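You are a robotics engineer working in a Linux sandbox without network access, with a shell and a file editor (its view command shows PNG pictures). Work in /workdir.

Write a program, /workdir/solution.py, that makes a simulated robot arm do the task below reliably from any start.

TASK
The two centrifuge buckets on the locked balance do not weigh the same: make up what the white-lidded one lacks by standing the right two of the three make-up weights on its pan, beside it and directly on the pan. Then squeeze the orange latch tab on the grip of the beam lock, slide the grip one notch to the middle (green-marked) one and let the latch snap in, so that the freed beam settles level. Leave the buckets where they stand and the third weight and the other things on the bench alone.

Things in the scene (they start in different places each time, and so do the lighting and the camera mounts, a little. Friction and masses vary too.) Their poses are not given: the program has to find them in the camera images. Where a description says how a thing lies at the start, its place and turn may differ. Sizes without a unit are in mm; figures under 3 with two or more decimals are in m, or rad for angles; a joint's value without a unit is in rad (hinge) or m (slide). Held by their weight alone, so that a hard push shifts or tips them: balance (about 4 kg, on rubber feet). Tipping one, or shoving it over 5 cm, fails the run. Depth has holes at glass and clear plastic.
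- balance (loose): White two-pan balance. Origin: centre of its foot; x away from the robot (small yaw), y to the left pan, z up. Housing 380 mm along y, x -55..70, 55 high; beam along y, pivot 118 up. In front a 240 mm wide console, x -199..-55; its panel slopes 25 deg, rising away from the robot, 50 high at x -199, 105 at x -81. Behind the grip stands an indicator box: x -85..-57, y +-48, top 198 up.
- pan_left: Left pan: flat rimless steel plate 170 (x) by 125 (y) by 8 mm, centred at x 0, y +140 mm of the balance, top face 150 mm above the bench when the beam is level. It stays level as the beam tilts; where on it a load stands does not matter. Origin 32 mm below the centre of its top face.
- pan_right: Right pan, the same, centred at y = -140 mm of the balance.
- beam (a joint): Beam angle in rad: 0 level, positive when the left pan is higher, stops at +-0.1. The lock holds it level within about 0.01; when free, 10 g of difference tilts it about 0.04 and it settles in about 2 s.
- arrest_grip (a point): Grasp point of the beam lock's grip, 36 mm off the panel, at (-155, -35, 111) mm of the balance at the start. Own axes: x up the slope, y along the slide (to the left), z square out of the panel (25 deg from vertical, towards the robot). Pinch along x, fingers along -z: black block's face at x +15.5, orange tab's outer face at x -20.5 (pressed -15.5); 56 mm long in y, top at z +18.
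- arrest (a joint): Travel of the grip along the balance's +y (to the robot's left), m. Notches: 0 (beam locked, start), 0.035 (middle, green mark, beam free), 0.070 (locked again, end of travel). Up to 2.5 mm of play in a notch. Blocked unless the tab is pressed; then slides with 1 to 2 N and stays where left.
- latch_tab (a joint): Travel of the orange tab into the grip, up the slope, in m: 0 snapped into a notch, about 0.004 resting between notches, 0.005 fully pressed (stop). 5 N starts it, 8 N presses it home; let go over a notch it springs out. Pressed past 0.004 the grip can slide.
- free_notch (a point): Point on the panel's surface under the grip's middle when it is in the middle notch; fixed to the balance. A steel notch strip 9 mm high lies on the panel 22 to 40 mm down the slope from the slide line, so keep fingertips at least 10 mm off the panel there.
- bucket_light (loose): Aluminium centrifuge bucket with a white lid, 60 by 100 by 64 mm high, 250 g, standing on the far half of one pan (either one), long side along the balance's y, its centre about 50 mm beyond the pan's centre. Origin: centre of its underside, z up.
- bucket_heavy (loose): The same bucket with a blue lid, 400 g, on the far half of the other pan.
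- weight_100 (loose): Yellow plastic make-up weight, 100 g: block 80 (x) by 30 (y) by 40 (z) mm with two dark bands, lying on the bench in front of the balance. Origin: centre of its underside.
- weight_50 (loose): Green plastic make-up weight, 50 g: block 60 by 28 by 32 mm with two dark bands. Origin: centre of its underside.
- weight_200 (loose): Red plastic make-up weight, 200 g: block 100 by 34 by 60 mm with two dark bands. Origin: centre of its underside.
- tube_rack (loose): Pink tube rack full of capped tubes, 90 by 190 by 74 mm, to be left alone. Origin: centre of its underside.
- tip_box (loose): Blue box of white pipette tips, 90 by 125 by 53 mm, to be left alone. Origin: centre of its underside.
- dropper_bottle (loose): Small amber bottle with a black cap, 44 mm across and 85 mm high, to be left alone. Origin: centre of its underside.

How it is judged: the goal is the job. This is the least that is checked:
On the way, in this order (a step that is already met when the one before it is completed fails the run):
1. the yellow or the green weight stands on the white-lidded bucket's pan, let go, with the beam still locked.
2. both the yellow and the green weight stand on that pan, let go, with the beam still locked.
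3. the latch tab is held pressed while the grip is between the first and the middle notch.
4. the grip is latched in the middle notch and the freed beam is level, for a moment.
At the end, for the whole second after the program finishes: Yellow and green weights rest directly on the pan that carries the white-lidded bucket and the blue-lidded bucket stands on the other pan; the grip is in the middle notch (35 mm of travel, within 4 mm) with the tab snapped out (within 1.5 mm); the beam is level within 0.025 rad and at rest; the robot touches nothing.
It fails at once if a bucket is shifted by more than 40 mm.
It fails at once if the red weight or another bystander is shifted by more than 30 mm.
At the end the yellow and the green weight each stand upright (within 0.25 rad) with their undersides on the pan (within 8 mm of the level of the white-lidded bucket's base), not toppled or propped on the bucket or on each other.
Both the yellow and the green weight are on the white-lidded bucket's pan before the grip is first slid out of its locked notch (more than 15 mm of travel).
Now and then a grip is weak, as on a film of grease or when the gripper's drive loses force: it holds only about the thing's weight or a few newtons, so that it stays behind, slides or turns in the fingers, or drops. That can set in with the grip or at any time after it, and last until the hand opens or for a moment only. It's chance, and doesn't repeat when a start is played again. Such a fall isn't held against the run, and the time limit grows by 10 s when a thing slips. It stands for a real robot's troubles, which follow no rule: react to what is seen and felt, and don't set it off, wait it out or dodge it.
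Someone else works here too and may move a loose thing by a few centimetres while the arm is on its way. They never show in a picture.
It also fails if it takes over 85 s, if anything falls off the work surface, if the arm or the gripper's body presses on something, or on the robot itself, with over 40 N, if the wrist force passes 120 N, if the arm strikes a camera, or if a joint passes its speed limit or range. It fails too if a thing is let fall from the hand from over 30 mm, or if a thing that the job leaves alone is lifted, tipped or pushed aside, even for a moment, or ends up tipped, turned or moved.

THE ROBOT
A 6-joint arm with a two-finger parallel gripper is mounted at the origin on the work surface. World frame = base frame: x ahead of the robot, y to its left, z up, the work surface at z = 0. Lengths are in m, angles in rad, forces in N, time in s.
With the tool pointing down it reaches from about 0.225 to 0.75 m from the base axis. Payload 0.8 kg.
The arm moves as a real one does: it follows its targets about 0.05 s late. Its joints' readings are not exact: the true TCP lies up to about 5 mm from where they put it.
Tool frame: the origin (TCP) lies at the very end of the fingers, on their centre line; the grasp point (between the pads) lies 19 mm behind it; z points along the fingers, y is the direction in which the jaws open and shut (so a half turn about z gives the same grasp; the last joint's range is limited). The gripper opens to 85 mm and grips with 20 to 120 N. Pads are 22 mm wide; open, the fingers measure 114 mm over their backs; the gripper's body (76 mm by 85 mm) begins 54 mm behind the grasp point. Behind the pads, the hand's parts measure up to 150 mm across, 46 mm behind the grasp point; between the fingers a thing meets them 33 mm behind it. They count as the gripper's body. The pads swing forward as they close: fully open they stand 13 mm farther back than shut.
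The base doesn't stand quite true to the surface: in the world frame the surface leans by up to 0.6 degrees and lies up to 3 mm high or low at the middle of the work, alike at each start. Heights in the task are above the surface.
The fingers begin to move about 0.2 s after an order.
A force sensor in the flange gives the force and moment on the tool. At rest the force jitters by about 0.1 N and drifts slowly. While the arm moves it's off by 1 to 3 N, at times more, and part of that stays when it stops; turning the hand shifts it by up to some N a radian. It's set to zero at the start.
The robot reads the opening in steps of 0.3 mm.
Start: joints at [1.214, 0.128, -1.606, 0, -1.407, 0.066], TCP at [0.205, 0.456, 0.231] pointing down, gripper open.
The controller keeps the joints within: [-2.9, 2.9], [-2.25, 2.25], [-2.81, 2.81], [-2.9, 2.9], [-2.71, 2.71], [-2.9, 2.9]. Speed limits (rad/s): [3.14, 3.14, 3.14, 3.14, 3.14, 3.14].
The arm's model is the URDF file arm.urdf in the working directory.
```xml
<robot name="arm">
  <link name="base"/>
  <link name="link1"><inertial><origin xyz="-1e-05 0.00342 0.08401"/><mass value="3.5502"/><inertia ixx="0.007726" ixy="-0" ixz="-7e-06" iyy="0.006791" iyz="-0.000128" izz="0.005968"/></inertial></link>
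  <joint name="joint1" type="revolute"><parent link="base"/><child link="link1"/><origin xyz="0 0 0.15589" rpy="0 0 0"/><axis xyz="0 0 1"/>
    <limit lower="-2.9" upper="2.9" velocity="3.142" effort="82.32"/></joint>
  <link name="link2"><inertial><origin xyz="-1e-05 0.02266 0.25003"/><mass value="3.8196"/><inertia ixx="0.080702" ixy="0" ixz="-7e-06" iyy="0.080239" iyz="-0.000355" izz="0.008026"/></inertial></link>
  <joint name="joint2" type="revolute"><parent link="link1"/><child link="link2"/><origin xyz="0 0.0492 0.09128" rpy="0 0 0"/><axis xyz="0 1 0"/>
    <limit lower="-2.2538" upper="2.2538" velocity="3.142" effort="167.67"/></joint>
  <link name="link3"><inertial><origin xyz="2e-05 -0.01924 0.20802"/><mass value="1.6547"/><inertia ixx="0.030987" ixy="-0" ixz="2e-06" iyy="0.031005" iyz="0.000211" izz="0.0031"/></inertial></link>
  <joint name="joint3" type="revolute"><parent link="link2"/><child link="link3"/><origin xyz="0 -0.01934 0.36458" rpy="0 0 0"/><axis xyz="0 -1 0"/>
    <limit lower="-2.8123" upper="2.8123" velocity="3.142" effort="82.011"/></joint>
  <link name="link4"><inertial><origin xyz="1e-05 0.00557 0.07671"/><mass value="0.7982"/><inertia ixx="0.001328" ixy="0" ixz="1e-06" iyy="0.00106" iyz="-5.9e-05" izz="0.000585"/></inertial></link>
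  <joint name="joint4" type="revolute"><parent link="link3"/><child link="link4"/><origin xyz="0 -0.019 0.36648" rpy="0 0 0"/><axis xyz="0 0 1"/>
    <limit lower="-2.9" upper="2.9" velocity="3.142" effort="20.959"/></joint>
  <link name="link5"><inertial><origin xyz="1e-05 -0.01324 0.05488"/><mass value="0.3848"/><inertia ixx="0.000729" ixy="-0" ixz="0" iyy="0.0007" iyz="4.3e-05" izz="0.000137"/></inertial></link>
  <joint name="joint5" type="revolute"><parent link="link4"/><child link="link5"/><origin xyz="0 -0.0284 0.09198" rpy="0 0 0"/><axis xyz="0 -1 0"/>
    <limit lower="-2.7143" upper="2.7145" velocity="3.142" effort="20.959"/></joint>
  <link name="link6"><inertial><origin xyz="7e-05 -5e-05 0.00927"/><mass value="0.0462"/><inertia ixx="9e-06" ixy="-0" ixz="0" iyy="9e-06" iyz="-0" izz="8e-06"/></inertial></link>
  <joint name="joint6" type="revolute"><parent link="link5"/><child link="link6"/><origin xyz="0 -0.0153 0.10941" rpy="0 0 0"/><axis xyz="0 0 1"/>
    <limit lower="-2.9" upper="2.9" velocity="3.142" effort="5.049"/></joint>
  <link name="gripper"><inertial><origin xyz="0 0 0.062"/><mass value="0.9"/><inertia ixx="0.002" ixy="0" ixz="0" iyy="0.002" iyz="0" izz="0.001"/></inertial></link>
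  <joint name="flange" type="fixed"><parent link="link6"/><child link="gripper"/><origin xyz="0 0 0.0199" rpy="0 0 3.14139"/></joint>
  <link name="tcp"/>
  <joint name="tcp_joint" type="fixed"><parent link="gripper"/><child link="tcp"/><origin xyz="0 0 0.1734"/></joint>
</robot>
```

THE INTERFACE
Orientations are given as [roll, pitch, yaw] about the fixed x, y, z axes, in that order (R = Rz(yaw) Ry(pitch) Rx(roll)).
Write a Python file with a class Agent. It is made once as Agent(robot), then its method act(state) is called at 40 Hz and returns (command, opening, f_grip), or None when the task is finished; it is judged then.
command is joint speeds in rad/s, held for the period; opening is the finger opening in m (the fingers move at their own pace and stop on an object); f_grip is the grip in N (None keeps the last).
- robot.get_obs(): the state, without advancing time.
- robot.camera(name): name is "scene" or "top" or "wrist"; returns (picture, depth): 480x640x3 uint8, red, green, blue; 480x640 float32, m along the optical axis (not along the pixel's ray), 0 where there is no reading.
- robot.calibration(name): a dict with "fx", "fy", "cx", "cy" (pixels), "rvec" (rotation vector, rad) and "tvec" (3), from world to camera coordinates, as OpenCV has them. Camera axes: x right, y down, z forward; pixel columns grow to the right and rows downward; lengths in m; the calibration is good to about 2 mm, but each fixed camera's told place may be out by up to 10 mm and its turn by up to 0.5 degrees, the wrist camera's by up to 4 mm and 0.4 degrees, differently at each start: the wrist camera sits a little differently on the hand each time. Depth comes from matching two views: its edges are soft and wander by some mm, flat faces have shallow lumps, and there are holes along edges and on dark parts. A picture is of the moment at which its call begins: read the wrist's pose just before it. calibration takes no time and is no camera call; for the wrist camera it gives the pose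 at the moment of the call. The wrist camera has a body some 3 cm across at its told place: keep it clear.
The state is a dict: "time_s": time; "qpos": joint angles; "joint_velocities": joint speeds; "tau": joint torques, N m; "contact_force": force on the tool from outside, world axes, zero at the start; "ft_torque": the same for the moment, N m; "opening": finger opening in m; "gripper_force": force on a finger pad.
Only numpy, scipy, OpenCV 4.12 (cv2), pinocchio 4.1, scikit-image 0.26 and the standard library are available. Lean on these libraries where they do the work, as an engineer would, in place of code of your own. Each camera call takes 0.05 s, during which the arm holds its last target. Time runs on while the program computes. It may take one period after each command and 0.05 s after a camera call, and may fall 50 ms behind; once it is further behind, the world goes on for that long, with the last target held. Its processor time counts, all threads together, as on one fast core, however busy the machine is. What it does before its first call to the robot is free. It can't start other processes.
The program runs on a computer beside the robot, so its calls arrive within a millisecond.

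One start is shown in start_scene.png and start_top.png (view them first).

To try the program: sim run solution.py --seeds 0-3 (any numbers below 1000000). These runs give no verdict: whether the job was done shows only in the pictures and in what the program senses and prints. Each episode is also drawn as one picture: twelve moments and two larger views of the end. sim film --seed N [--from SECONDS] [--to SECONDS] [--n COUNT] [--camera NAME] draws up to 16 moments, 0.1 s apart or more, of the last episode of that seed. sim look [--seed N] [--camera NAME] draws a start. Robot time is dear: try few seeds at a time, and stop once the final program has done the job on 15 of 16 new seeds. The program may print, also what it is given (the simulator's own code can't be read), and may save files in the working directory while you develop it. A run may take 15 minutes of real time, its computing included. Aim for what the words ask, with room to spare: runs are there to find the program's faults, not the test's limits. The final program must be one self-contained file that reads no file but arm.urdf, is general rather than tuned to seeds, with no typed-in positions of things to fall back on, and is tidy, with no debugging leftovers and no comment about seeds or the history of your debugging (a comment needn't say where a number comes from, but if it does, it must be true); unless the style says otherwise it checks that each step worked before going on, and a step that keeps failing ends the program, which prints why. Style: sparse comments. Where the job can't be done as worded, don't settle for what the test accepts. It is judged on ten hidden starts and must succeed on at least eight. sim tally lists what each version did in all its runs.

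View /workdir/start_scene.png

View /workdir/start_top.png

```bash
cd /workdir; ls -la; sim --help; nproc; python3 -V; cat arm.urdf | head -5
```

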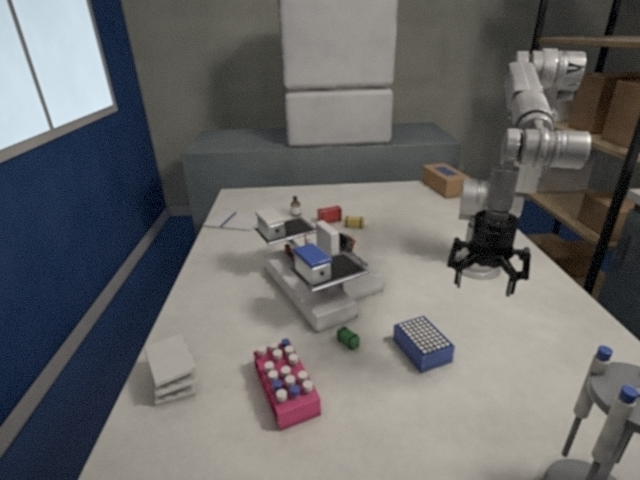

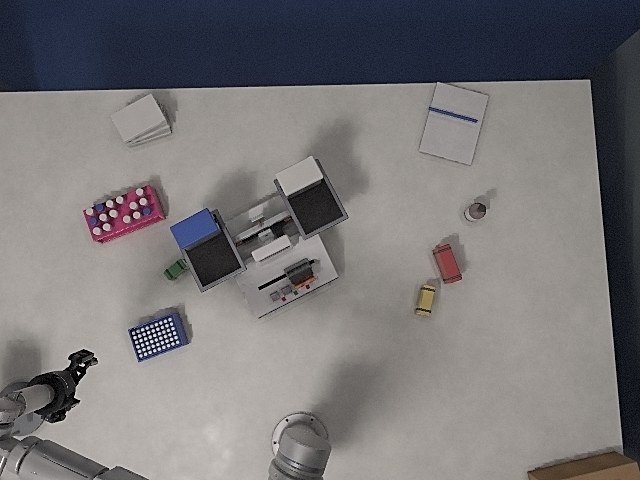

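```text
total 860
drwxr-xr-x  3 agent agent   4096 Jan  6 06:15 .
drwxr-xr-x 23 root  root    4096 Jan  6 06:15 ..
-rw-r--r--  1 agent agent   3029 Jan  1  1970 arm.urdf
drwxr-xr-x  2 agent agent   4096 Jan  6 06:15 pics
-rw-r--r--  1 agent agent 423713 Jan  1  1970 start_scene.png
-rw-r--r--  1 agent agent 437700 Jan  1  1970 start_top.png
usage: sim [-h] {run,look,film,tally} ...

positional arguments:
  {run,look,film,tally}

options:
  -h, --help            show this help message and exit
4
Python 3.13.15
<robot name="arm">
  <link name="base"/>
  <link name="link1"><inertial><origin xyz="-1e-05 0.00342 0.08401"/><mass value="3.5502"/><inertia ixx="0.007726" ixy="-0" ixz="-7e-06" iyy="0.006791" iyz="-0.000128" izz="0.005968"/></inertial></link>
  <joint name="joint1" type="revolute"><parent link="base"/><child link="link1"/><origin xyz="0 0 0.15589" rpy="0 0 0"/><axis xyz="0 0 1"/>
    <limit lower="-2.9" upper="2.9" velocity="3.142" effort="82.32"/></joint>
```

```bash
cd /workdir; sim run -h; sim look -h; sim film -h; ls pics; for s in 1 2 3 4 5 6; do sim look --seed $s --camera top; done; sim look --seed 1 --camera wrist; ls pics
```

```text
usage: sim run [-h] [--seeds SEEDS] [--film] program

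positional arguments:
  program

options:
  -h, --help     show this help message and exit
  --seeds SEEDS
  --film
usage: sim look [-h] [--seed SEED] [--camera CAMERA]

options:
  -h, --help       show this help message and exit
  --seed SEED
  --camera CAMERA
usage: sim film [-h] [--seed SEED] [--from START] [--to STOP] [--n N]
                [--camera CAMERA]

options:
  -h, --help       show this help message and exit
  --seed SEED
  --from START
  --to STOP
  --n N
  --camera CAMERA
picture: /workdir/pics/look_1.png
picture: /workdir/pics/look_2.png
picture: /workdir/pics/look_3.png
picture: /workdir/pics/look_4.png
picture: /workdir/pics/look_5.png
picture: /workdir/pics/look_6.png
picture: /workdir/pics/look_7.png
look_1.png
look_2.png
look_3.png
look_4.png
look_5.png
look_6.png
look_7.png
```

```bash
cd /workdir; python3 -c "
import cv2,numpy as np
I=[cv2.imread(f'pics/look_{i}.png') for i in range(1,7)]
print([i.shape for i in I])
cv2.imwrite('m.png',np.vstack([np.hstack(I[:2]),np.hstack(I[2:4]),np.hstack(I[4:])]))"
```

View /workdir/m.png

View /workdir/pics/look_7.png

```text
[(480, 640, 3), (480, 640, 3), (480, 640, 3), (480, 640, 3), (480, 640, 3), (480, 640, 3)]
```

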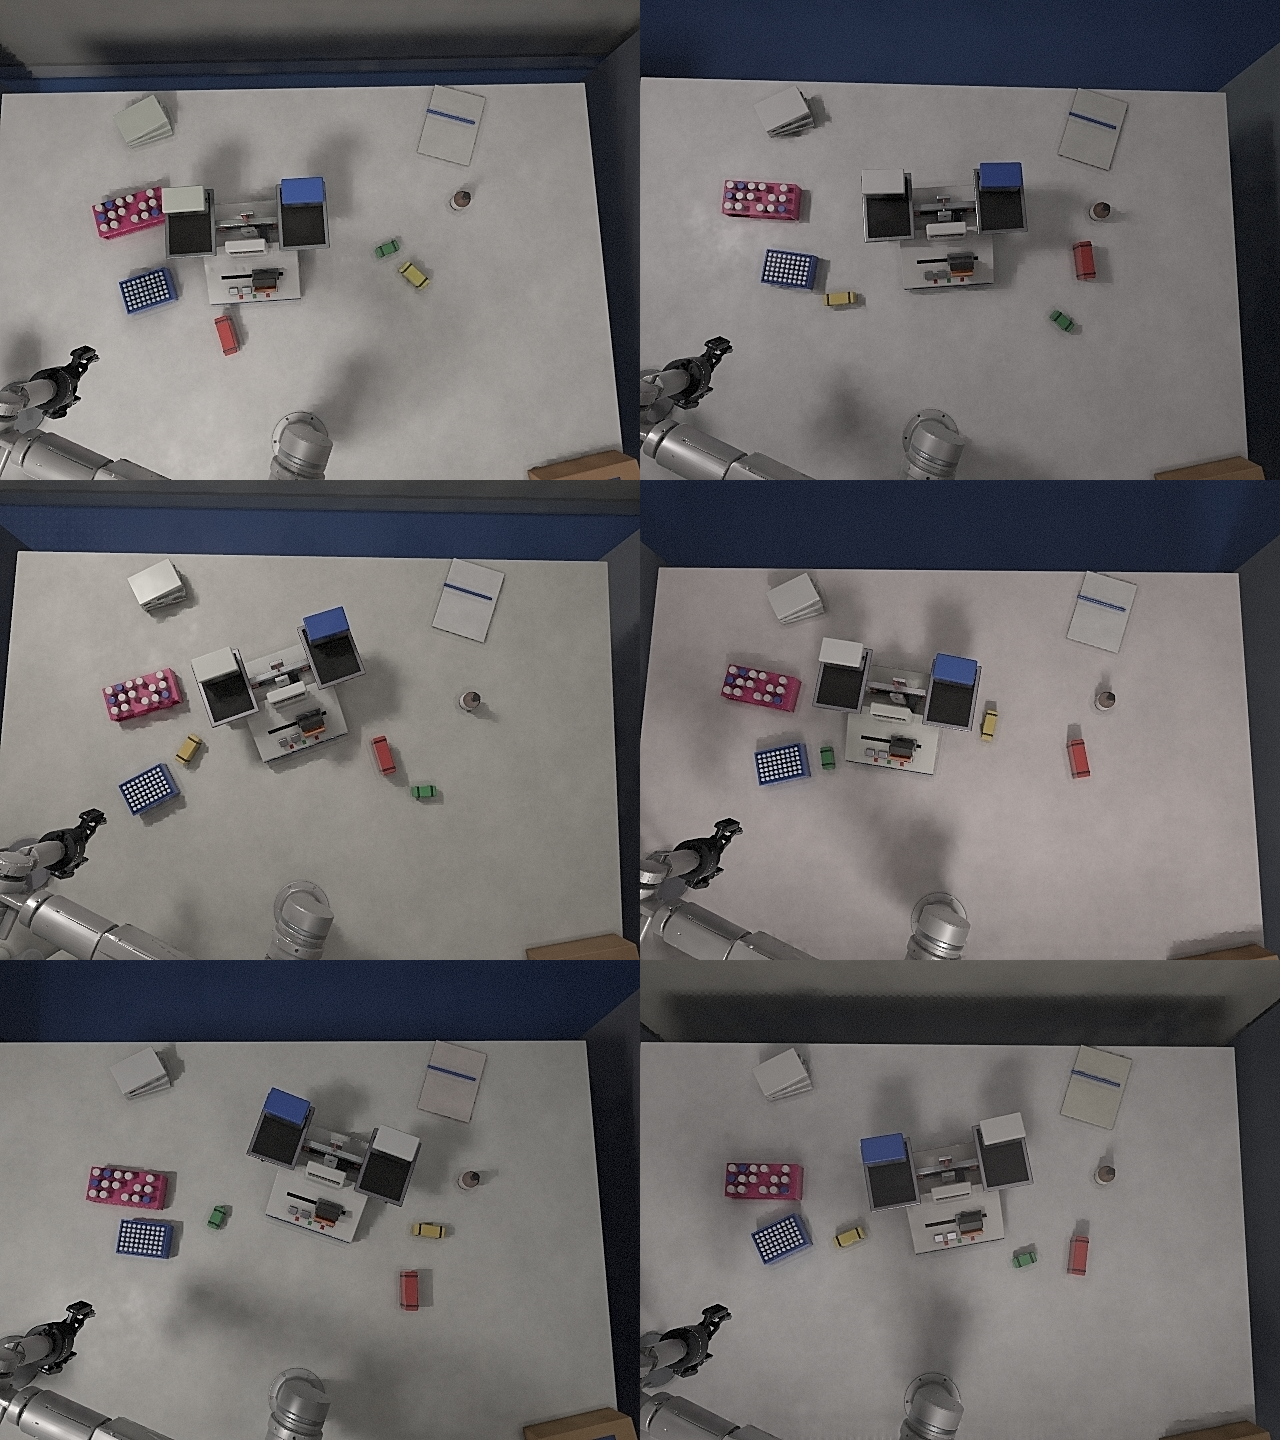

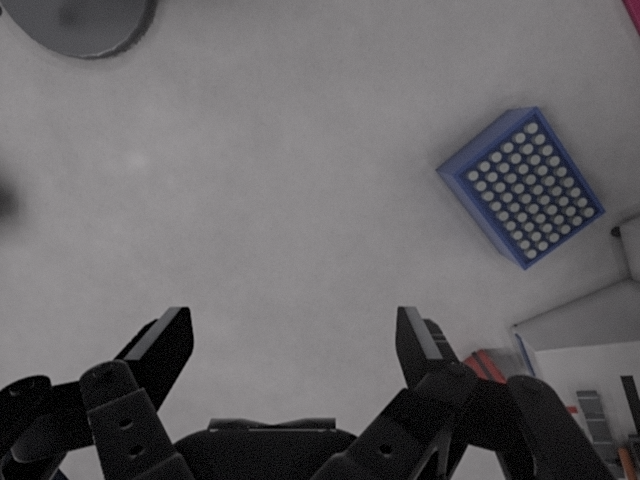

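```bash
cd /workdir; mkdir -p data; cat > grab.py <<'E'
import pickle,glob,numpy as np
class Agent:
    def __init__(s,r): s.r=r
    def act(s,st):
        d={'st':st}
        for c in('top','scene','wrist'):
            k=s.r.calibration(c); d[c]=(*s.r.camera(c),k)
        n=len(glob.glob('/workdir/data/start*'))
        pickle.dump(d,open(f'/workdir/data/start{n}.pkl','wb'))
        if n==0: print(st,[d[c][2] for c in('top','scene','wrist')])
        return None
E
time sim run grab.py --seeds 0-0; time sim run grab.py --seeds 1-4; ls data
```

```text
seed 0: ran (1.45 s)
  peaks (forces smoothed over 0.04 s; joint_speed as a share of its limit): {'wrist_N': 0.02, 'joint_speed': 0.0}
  printed:
    {'time_s': 0.0, 'qpos': array([ 1.21370848e+00,  1.28227667e-01, -1.60642224e+00,  1.47072612e-04,
           -1.40699503e+00,  6.58946539e-02]), 'joint_velocities': array([ 4.38328236e-04, -5.34972782e-04, -7.11149746e-04, -1.96555712e-04,
           -9.50829292e-04, -8.59181794e-05]), 'tau': array([-1.57257325e-01, -1.78420678e+01,  1.39176154e+01, -5.36469162e-01,
            1.10905225e-02,  1.84321964e-03]), 'contact_force': array([0., 0., 0.]), 'ft_torque': array([-3.01709311e-05, -4.24514640e-04,  2.56793321e-04]), 'gripper_force': 0.0, 'opening': 0.085412} [{'fx': 479.26924822868534, 'fy': 479.26924822868534, 'cx': 310.5257308869143, 'cy': 248.46727435862272, 'rvec': array([ 2.15112344, -2.17327168,  0.12308996]), 'tvec': array([-0.03929215,  0.50779083,  1.25157067])}, {'fx': 403.0184562719058, 'fy': 403.0184562719058, 'cx': 321.8847892850709, 'cy': 238.33343000140619, 'rvec': array([ 0.05782597,  2.66409633, -1.57869619]), 'tvec': array([0.4743286 , 0.09801432, 1.35029498])}, {'fx': 348.08624606850185, 'fy': 348.08624606850185, 'cx': 324.5745514044776, 'cy': 238.96912336094465, 'rvec': array([-2.77961934,  0.59427606,  0.09040754]), 'tvec': array([-0.01121139,  0.43828933,  0.52919681])}]
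1 run
seed 1: ran (1.45 s)
  peaks (forces smoothed over 0.04 s; joint_speed as a share of its limit): {'wrist_N': 0.02, 'joint_speed': 0.0}
seed 2: ran (1.52 s, 0.07 s of it while the program computed)
  peaks (forces smoothed over 0.04 s; joint_speed as a share of its limit): {'wrist_N': 0.02, 'joint_speed': 0.0}
seed 3: ran (1.56 s, 0.11 s of it while the program computed)
  peaks (forces smoothed over 0.04 s; joint_speed as a share of its limit): {'wrist_N': 0.02, 'joint_speed': 0.0}
seed 4: ran (1.52 s, 0.07 s of it while the program computed)
  peaks (forces smoothed over 0.04 s; joint_speed as a share of its limit): {'wrist_N': 0.02, 'joint_speed': 0.0}
4 run
start0.pkl
start1.pkl
start2.pkl
start3.pkl
start4.pkl

real	0m10.497s
user	0m0.030s
sys	0m0.015s

real	0m12.457s
user	0m0.030s
sys	0m0.008s
```

```bash
cd /workdir; cat > an.py <<'E'
import pickle,numpy as np,cv2,pinocchio as pin
np.set_printoptions(precision=4,suppress=True)
m=pin.buildModelFromUrdf('arm.urdf');D=m.createData();f=m.getFrameId('tcp')
def cloud(dep,k):
    R=cv2.Rodrigues(k['rvec'])[0];v,u=np.mgrid[:480,:640]
    P=np.stack([(u-k['cx'])/k['fx']*dep,(v-k['cy'])/k['fy']*dep,dep],-1)
    return (P-k['tvec'])@R
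ims=[]
for i in range(5):
    d=pickle.load(open(f'data/start{i}.pkl','rb'))
    pin.framesForwardKinematics(m,D,d['st']['qpos']);T=D.oMf[f]
    for c in('top','scene','wrist'):
        k=d[c][2];R=cv2.Rodrigues(k['rvec'])[0];C=-R.T@k['tvec']
        print(i,c,C,k['fx'])
    print(T.rotation.T@(C-T.translation),'\n',T.rotation.T@R.T)
    if i==0:
        print(T)
        for c in('top','scene','wrist'):
            P=cloud(d[c][1],d[c][2]);z=cv2.applyColorMap(np.clip((P[...,2]+.02)/.26*255,0,255).astype('u1'),cv2.COLORMAP_TURBO);z[d[c][1]==0]=0
            ims.append(np.hstack([d[c][0][...,::-1],z]))
cv2.imwrite('m.png',np.vstack(ims))
E
python3 an.py
```

View /workdir/m.png

```text
0 top [ 0.3612 -0.0445  1.3013] 479.26924822868534
0 scene [0.5498 1.1093 0.7246] 403.0184562719058
0 wrist [0.2458 0.5218 0.3735] 348.08624606850185
[ 0.0768  0.0101 -0.1423] 
 [[ 0.0016 -0.954  -0.2996]
 [ 1.      0.0014  0.0011]
 [-0.0007 -0.2996  0.954 ]]
  R =
    0.410319     0.911942 -0.000154225
    0.911942    -0.410319  1.73783e-06
-6.16967e-05 -0.000141358           -1
  p = 0.205125 0.455987 0.231256

1 top [ 0.3666 -0.034   1.329 ] 479.26924822868534
1 scene [0.5681 1.1042 0.7078] 403.0184562719058
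1 wrist [0.2458 0.5218 0.3735] 348.08624606850185
[ 0.0768  0.0101 -0.1423] 
 [[ 0.0016 -0.9541 -0.2996]
 [ 1.      0.0014  0.0011]
 [-0.0007 -0.2996  0.9541]]
2 top [ 0.354  -0.0175  1.3291] 479.26924822868534
2 scene [0.5676 1.1187 0.7063] 403.0184562719058
2 wrist [0.2458 0.5218 0.3735] 348.08624606850185
[ 0.0768  0.0101 -0.1423] 
 [[ 0.0016 -0.9541 -0.2996]
 [ 1.      0.0014  0.0011]
 [-0.0007 -0.2996  0.9541]]
3 top [ 0.339  -0.0325  1.3194] 479.26924822868534
3 scene [0.5539 1.0892 0.6823] 403.0184562719058
3 wrist [0.2458 0.5218 0.3735] 348.08624606850185
[ 0.0768  0.0101 -0.1423] 
 [[ 0.0016 -0.9541 -0.2996]
 [ 1.      0.0014  0.0011]
 [-0.0007 -0.2996  0.9541]]
4 top [ 0.3409 -0.0462  1.321 ] 479.26924822868534
4 scene [0.5653 1.1281 0.711 ] 403.0184562719058
4 wrist [0.2458 0.5218 0.3735] 348.08624606850185
[ 0.0768  0.0101 -0.1423] 
 [[ 0.0016 -0.9541 -0.2996]
 [ 1.      0.0014  0.0011]
 [-0.0007 -0.2996  0.9541]]
```

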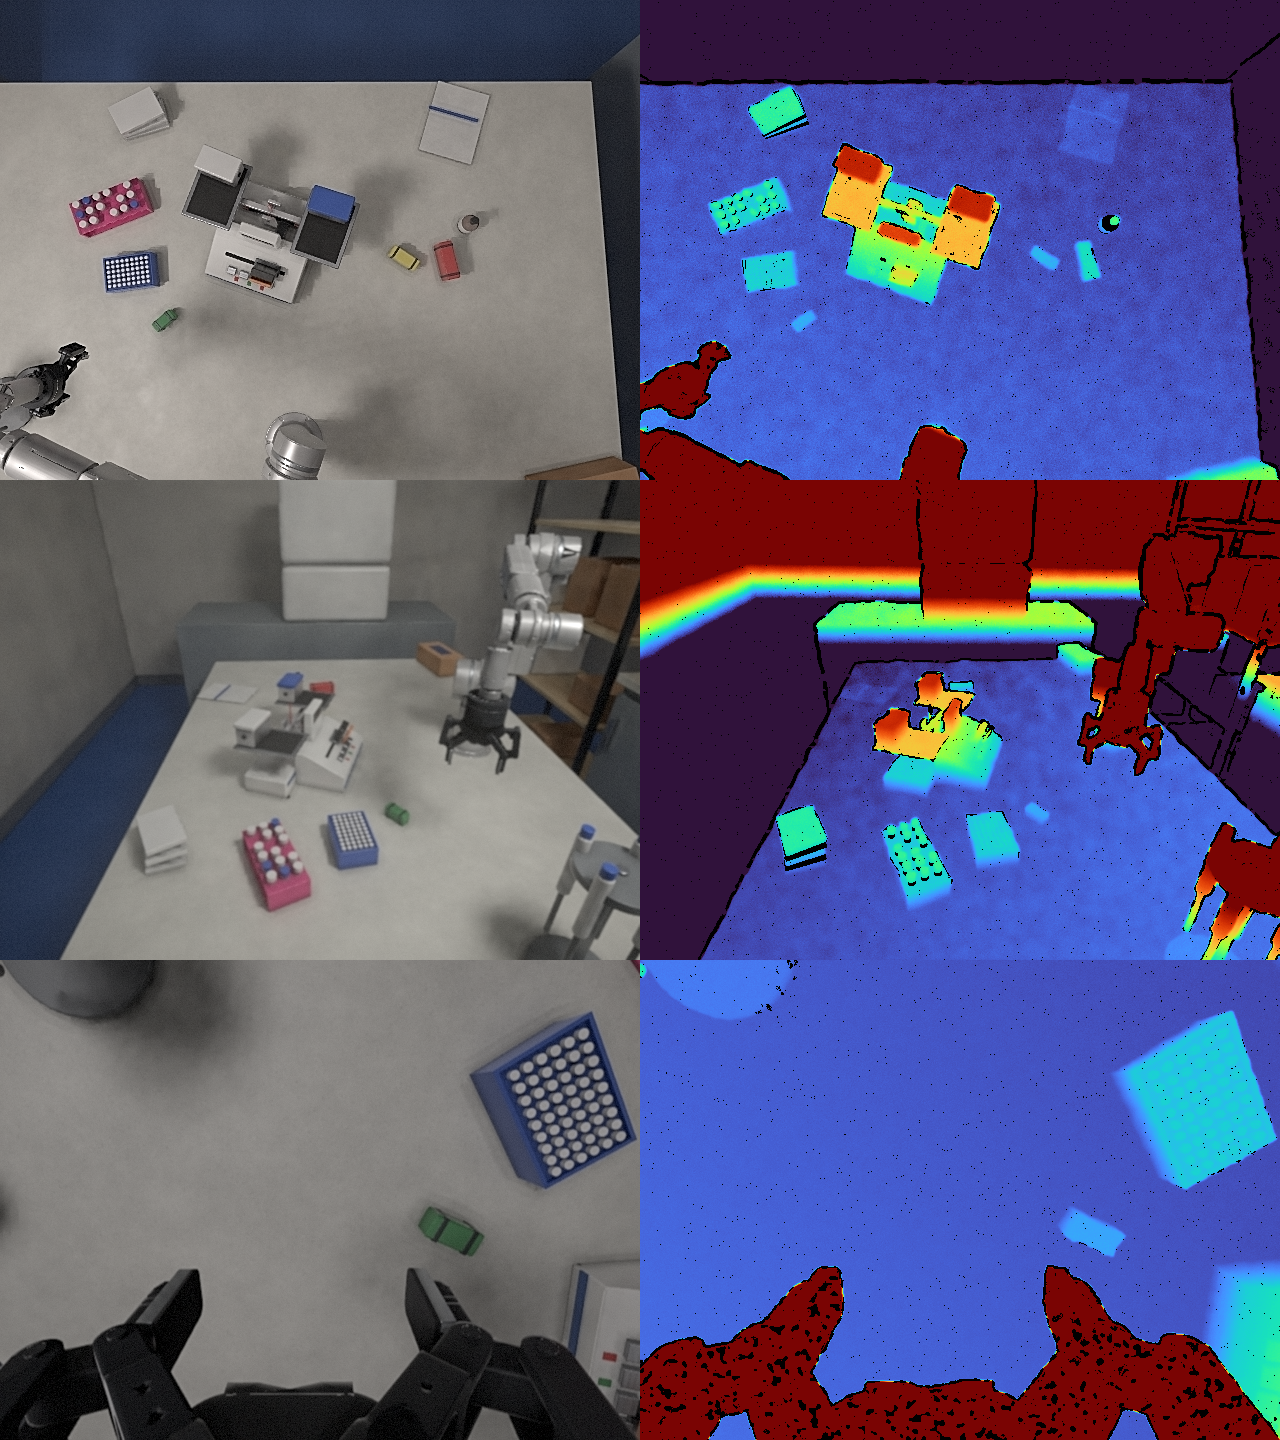

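```bash
cd /workdir; cat > base.py <<'E'
import os
import cv2
import numpy as np
import pinocchio as pin
from scipy.spatial.transform import Rotation as Rot
DT=.025
cv2.setNumThreads(1)
def down(yaw):
    c,s=np.cos(yaw),np.sin(yaw)
    return np.array([[c,s,0],[s,-c,0],[0,0,-1.]])
def cloud(dep,k):
    R=cv2.Rodrigues(k['rvec'])[0];v,u=np.mgrid[:480,:640]
    P=np.stack([(u-k['cx'])/k['fx']*dep,(v-k['cy'])/k['fy']*dep,dep],-1)
    return (P-k['tvec'])@R
E
cat > explore.py <<'E'
import sys,pickle;sys.path.insert(0,'/workdir')
from base import *
np.set_printoptions(precision=4,suppress=True,linewidth=200)
class Agent:
    def __init__(s,r):
        s.m=pin.buildModelFromUrdf('arm.urdf');s.d=s.m.createData();s.f=s.m.getFrameId('tcp')
        s.r=r;s.g=s.run();s.op=.085;s.shots=[];s.log=[]
    def fk(s,q):
        pin.framesForwardKinematics(s.m,s.d,q);T=s.d.oMf[s.f];return T.translation.copy(),T.rotation.copy()
    def ik(s,p,R,q):
        q=q.copy()
        for i in range(100):
            p0,R0=s.fk(q);e=np.r_[p-p0,pin.log3(R@R0.T)]
            if abs(e).max()<1e-5:break
            J=pin.computeFrameJacobian(s.m,s.d,q,s.f,pin.LOCAL_WORLD_ALIGNED)
            dq=np.linalg.solve(J.T@J+1e-5*np.eye(6),J.T@e);q+=dq*min(1,.3/abs(dq).max())
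        return q
    def act(s,st):
        s.st=st
        try:v=next(s.g)
        except StopIteration:return None
        s.q=s.q+v*DT
        s.log.append((st,s.q.copy(),s.op))
        return v,s.op,20
    def go(s,p,R):
        q1=s.ik(np.array(p),R,s.q);q0=s.q.copy();n=int(max(.8,abs(q1-q0).max()*1.875/2)/DT)
        for i in range(1,n+1):
            t=i/n;yield (q0+(q1-q0)*t**3*(10-15*t+6*t*t)-s.q)/DT
        for i in range(16):yield np.zeros(6)
        print(s.st['time_s'],q1,s.st['qpos']-q1,s.st['contact_force'])
    def shot(s,c='wrist'):
        st=s.r.get_obs();k=s.r.calibration(c);im,d=s.r.camera(c);s.shots.append((im,d,k,st));return im,cloud(d,k)
    def run(s):
        s.q=s.st['qpos'].copy()
        im,P=s.shot('top')
        m=((P[...,2]>.135)&(P[...,2]<.23)&(P[...,0]>.3)&(abs(P[...,1])<.4)).astype('u1')
        m=cv2.morphologyEx(cv2.morphologyEx(m,cv2.MORPH_CLOSE,np.ones((3,3))),cv2.MORPH_OPEN,np.ones((21,21)))
        n,L,S,_=cv2.connectedComponentsWithStats(m)
        c=[]
        for i in np.argsort(-S[1:,4])[:2]+1:
            Q=P[(L==i)&(P[...,2]>.135)&(P[...,2]<.23)];c.append(cv2.minAreaRect(Q[:,:2].astype('f4'))[0])
        c=np.array(sorted(c,key=lambda a:a[1]));o=np.r_[c.mean(0),0];d=c[1]-c[0];yaw=np.arctan2(-d[0],d[1]);print(o,yaw,np.linalg.norm(d))
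        B=Rot.from_euler('z',yaw).as_matrix()
        yield from s.go([.25,.4,.32],down(1.1))
        yield from s.go(o+B@[-.08,0,.34],down(yaw));s.shot()
        yield from s.go(o+B@[-.035,.14,.26],down(yaw));s.shot()
        G=B@Rot.from_euler('y',-25,degrees=True).as_matrix();g=o+B@[-.155,-.035,.111]
        yield from s.go(g+G@[0,0,.15],G@down(np.pi/2));s.shot()
        s.op=.06
        yield from s.go(g+G@[0,0,.06],G@down(np.pi/2));s.shot()
        yield from s.go(g+G@[0,0,.2],G@down(np.pi/2))
        h=cv2.cvtColor(im,cv2.COLOR_RGB2HSV)
        for lo,hi in((20,35),(50,80)):
            m=(h[...,0]>lo)&(h[...,0]<hi)&(h[...,1]>110)&(P[...,2]>.015)&(P[...,2]<.05)&(P[...,0]>.15)
            w=np.median(P[m],0);a=np.arctan2(w[1],w[0])
            yield from s.go([w[0],w[1],.28],down(a))
            yield from s.go([w[0],w[1],.12],down(a));s.shot()
            s.op=0. if lo==50 else .03
            yield from s.go([w[0],w[1],.08],down(a));yield from s.go([w[0],w[1],.08],down(a));s.shot()
            yield from s.go([w[0],w[1],.28],down(a))
        pickle.dump((s.shots,s.log,o,yaw),open('/workdir/data/ex.pkl','wb'))
E
sim run explore.py --seeds 2-2; python3 -c "
import pickle,cv2,numpy as np
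S=pickle.load(open('data/ex.pkl','rb'))[0]
I=[s[0][...,::-1] for s in S[1:]]
cv2.imwrite('m.png',np.vstack([np.hstack(I[i:i+2]) for i in (0,2)]));cv2.imwrite('m2.png',np.vstack([np.hstack(I[i:i+2]) for i in (4,6)]))"
```

View /workdir/m.png

View /workdir/m2.png

```text
seed 2: ran (24.53 s, 0.08 s of it while the program computed)
  peaks (forces smoothed over 0.04 s; joint_speed as a share of its limit): {'wrist_N': 3.2, 'joint_speed': 0.65}; upsets: ['weight_100 was moved 19 mm at 12.2 s']
  printed:
    [ 0.6282 -0.0217  0.    ] 0.29778807441886274 0.29138686346787424
    1.3333 [ 1.0819  0.0336 -1.5129  0.     -1.5952 -0.0179] [-0.0002 -0.0001  0.0003 -0.      0.     -0.    ] [-0.0533 -0.3458  0.0267]
    2.7583 [-0.0223  0.2672 -1.2077 -0.     -1.6667 -0.3199] [ 0.0035  0.0001 -0.0007 -0.0004 -0.     -0.    ] [-0.9898 -1.2321 -0.1972]
    4.0083 [ 0.2403  0.2916 -1.3527 -0.     -1.4973 -0.0573] [-0.0007 -0.0003 -0.0003  0.0001 -0.0001  0.    ] [-0.7857 -0.9736  0.3554]
    6.5833 [-0.382  -0.3035 -2.0076  0.3014 -1.1083 -2.3407] [-0.0006  0.0001  0.0002 -0.0002 -0.0001 -0.    ] [0.0776 1.032  0.5617]
    7.8333 [-0.3185 -0.1507 -2.0663  0.3203 -0.8881 -2.3476] [ 0.0004 -0.0001 -0.0007 -0.0001  0.0001 -0.    ] [-0.3912  0.7655  0.7308]
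    9.0833 [-0.4224 -0.3627 -1.952   0.3003 -1.2298 -2.3456] [-0.0004  0.0003  0.0003  0.      0.0003 -0.0001] [0.1363 1.2138 0.5847]
    11.7333 [ 0.6642 -0.027  -1.6609  0.     -1.5077  0.0734] [ 0.0004  0.0003 -0.0001 -0.0001  0.0001  0.0001] [-0.6219 -1.4555 -0.0062]
    12.9333 [ 0.6642  0.0809 -1.912  -0.     -1.1486  0.0734] [-0.      0.      0.0004 -0.0004 -0.0002  0.0001] [-1.003  -1.3609  0.0739]
    14.1833 [ 0.6642  0.1339 -1.9518 -0.     -1.0559  0.0734] [-0.      0.0005 -0.0002 -0.0002  0.0001 -0.    ] [-0.5151 -0.8488 -0.1237]
    15.3833 [ 0.6642  0.1339 -1.9518 -0.     -1.0559  0.0734] [-0.     -0.     -0.0002 -0.0002  0.0001 -0.    ] [-0.4506 -0.6445 -0.1082]
    16.6333 [ 0.6642 -0.027  -1.6609 -0.     -1.5077  0.0734] [-0.      0.0001 -0.0003  0.0001  0.0003 -0.    ] [-0.6531 -0.5974  0.1945]
    18.3333 [-0.7409  0.0314 -1.6023 -0.     -1.5078  0.0701] [ 0.0018  0.0004 -0.0002 -0.0003  0.     -0.    ] [-3.114 -0.241  0.13 ]
    19.5333 [-0.7409  0.1371 -1.8506 -0.     -1.1539  0.0701] [ 0.0003  0.      0.0004 -0.     -0.0002 -0.    ] [-2.7311 -0.2877 -0.0822]
    20.7833 [-0.7409  0.1882 -1.8896 -0.     -1.0638  0.0701] [-0.0001  0.0005 -0.0002 -0.      0.0001 -0.    ] [-3.1099 -0.6428 -0.1147]
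    21.9833 [-0.7409  0.1882 -1.8896 -0.     -1.0638  0.0701] [-0.0001 -0.     -0.0002 -0.0002  0.0001 -0.    ] [-2.9314 -0.4568  0.0729]
    23.2333 [-0.7409  0.0314 -1.6023 -0.     -1.5078  0.0701] [-0.0001  0.0001 -0.0003 -0.0004  0.0004 -0.    ] [-3.0009 -0.3853  0.3646]
seed 2 drawn, picture: /workdir/pics/film_6_2.png
1 run
```

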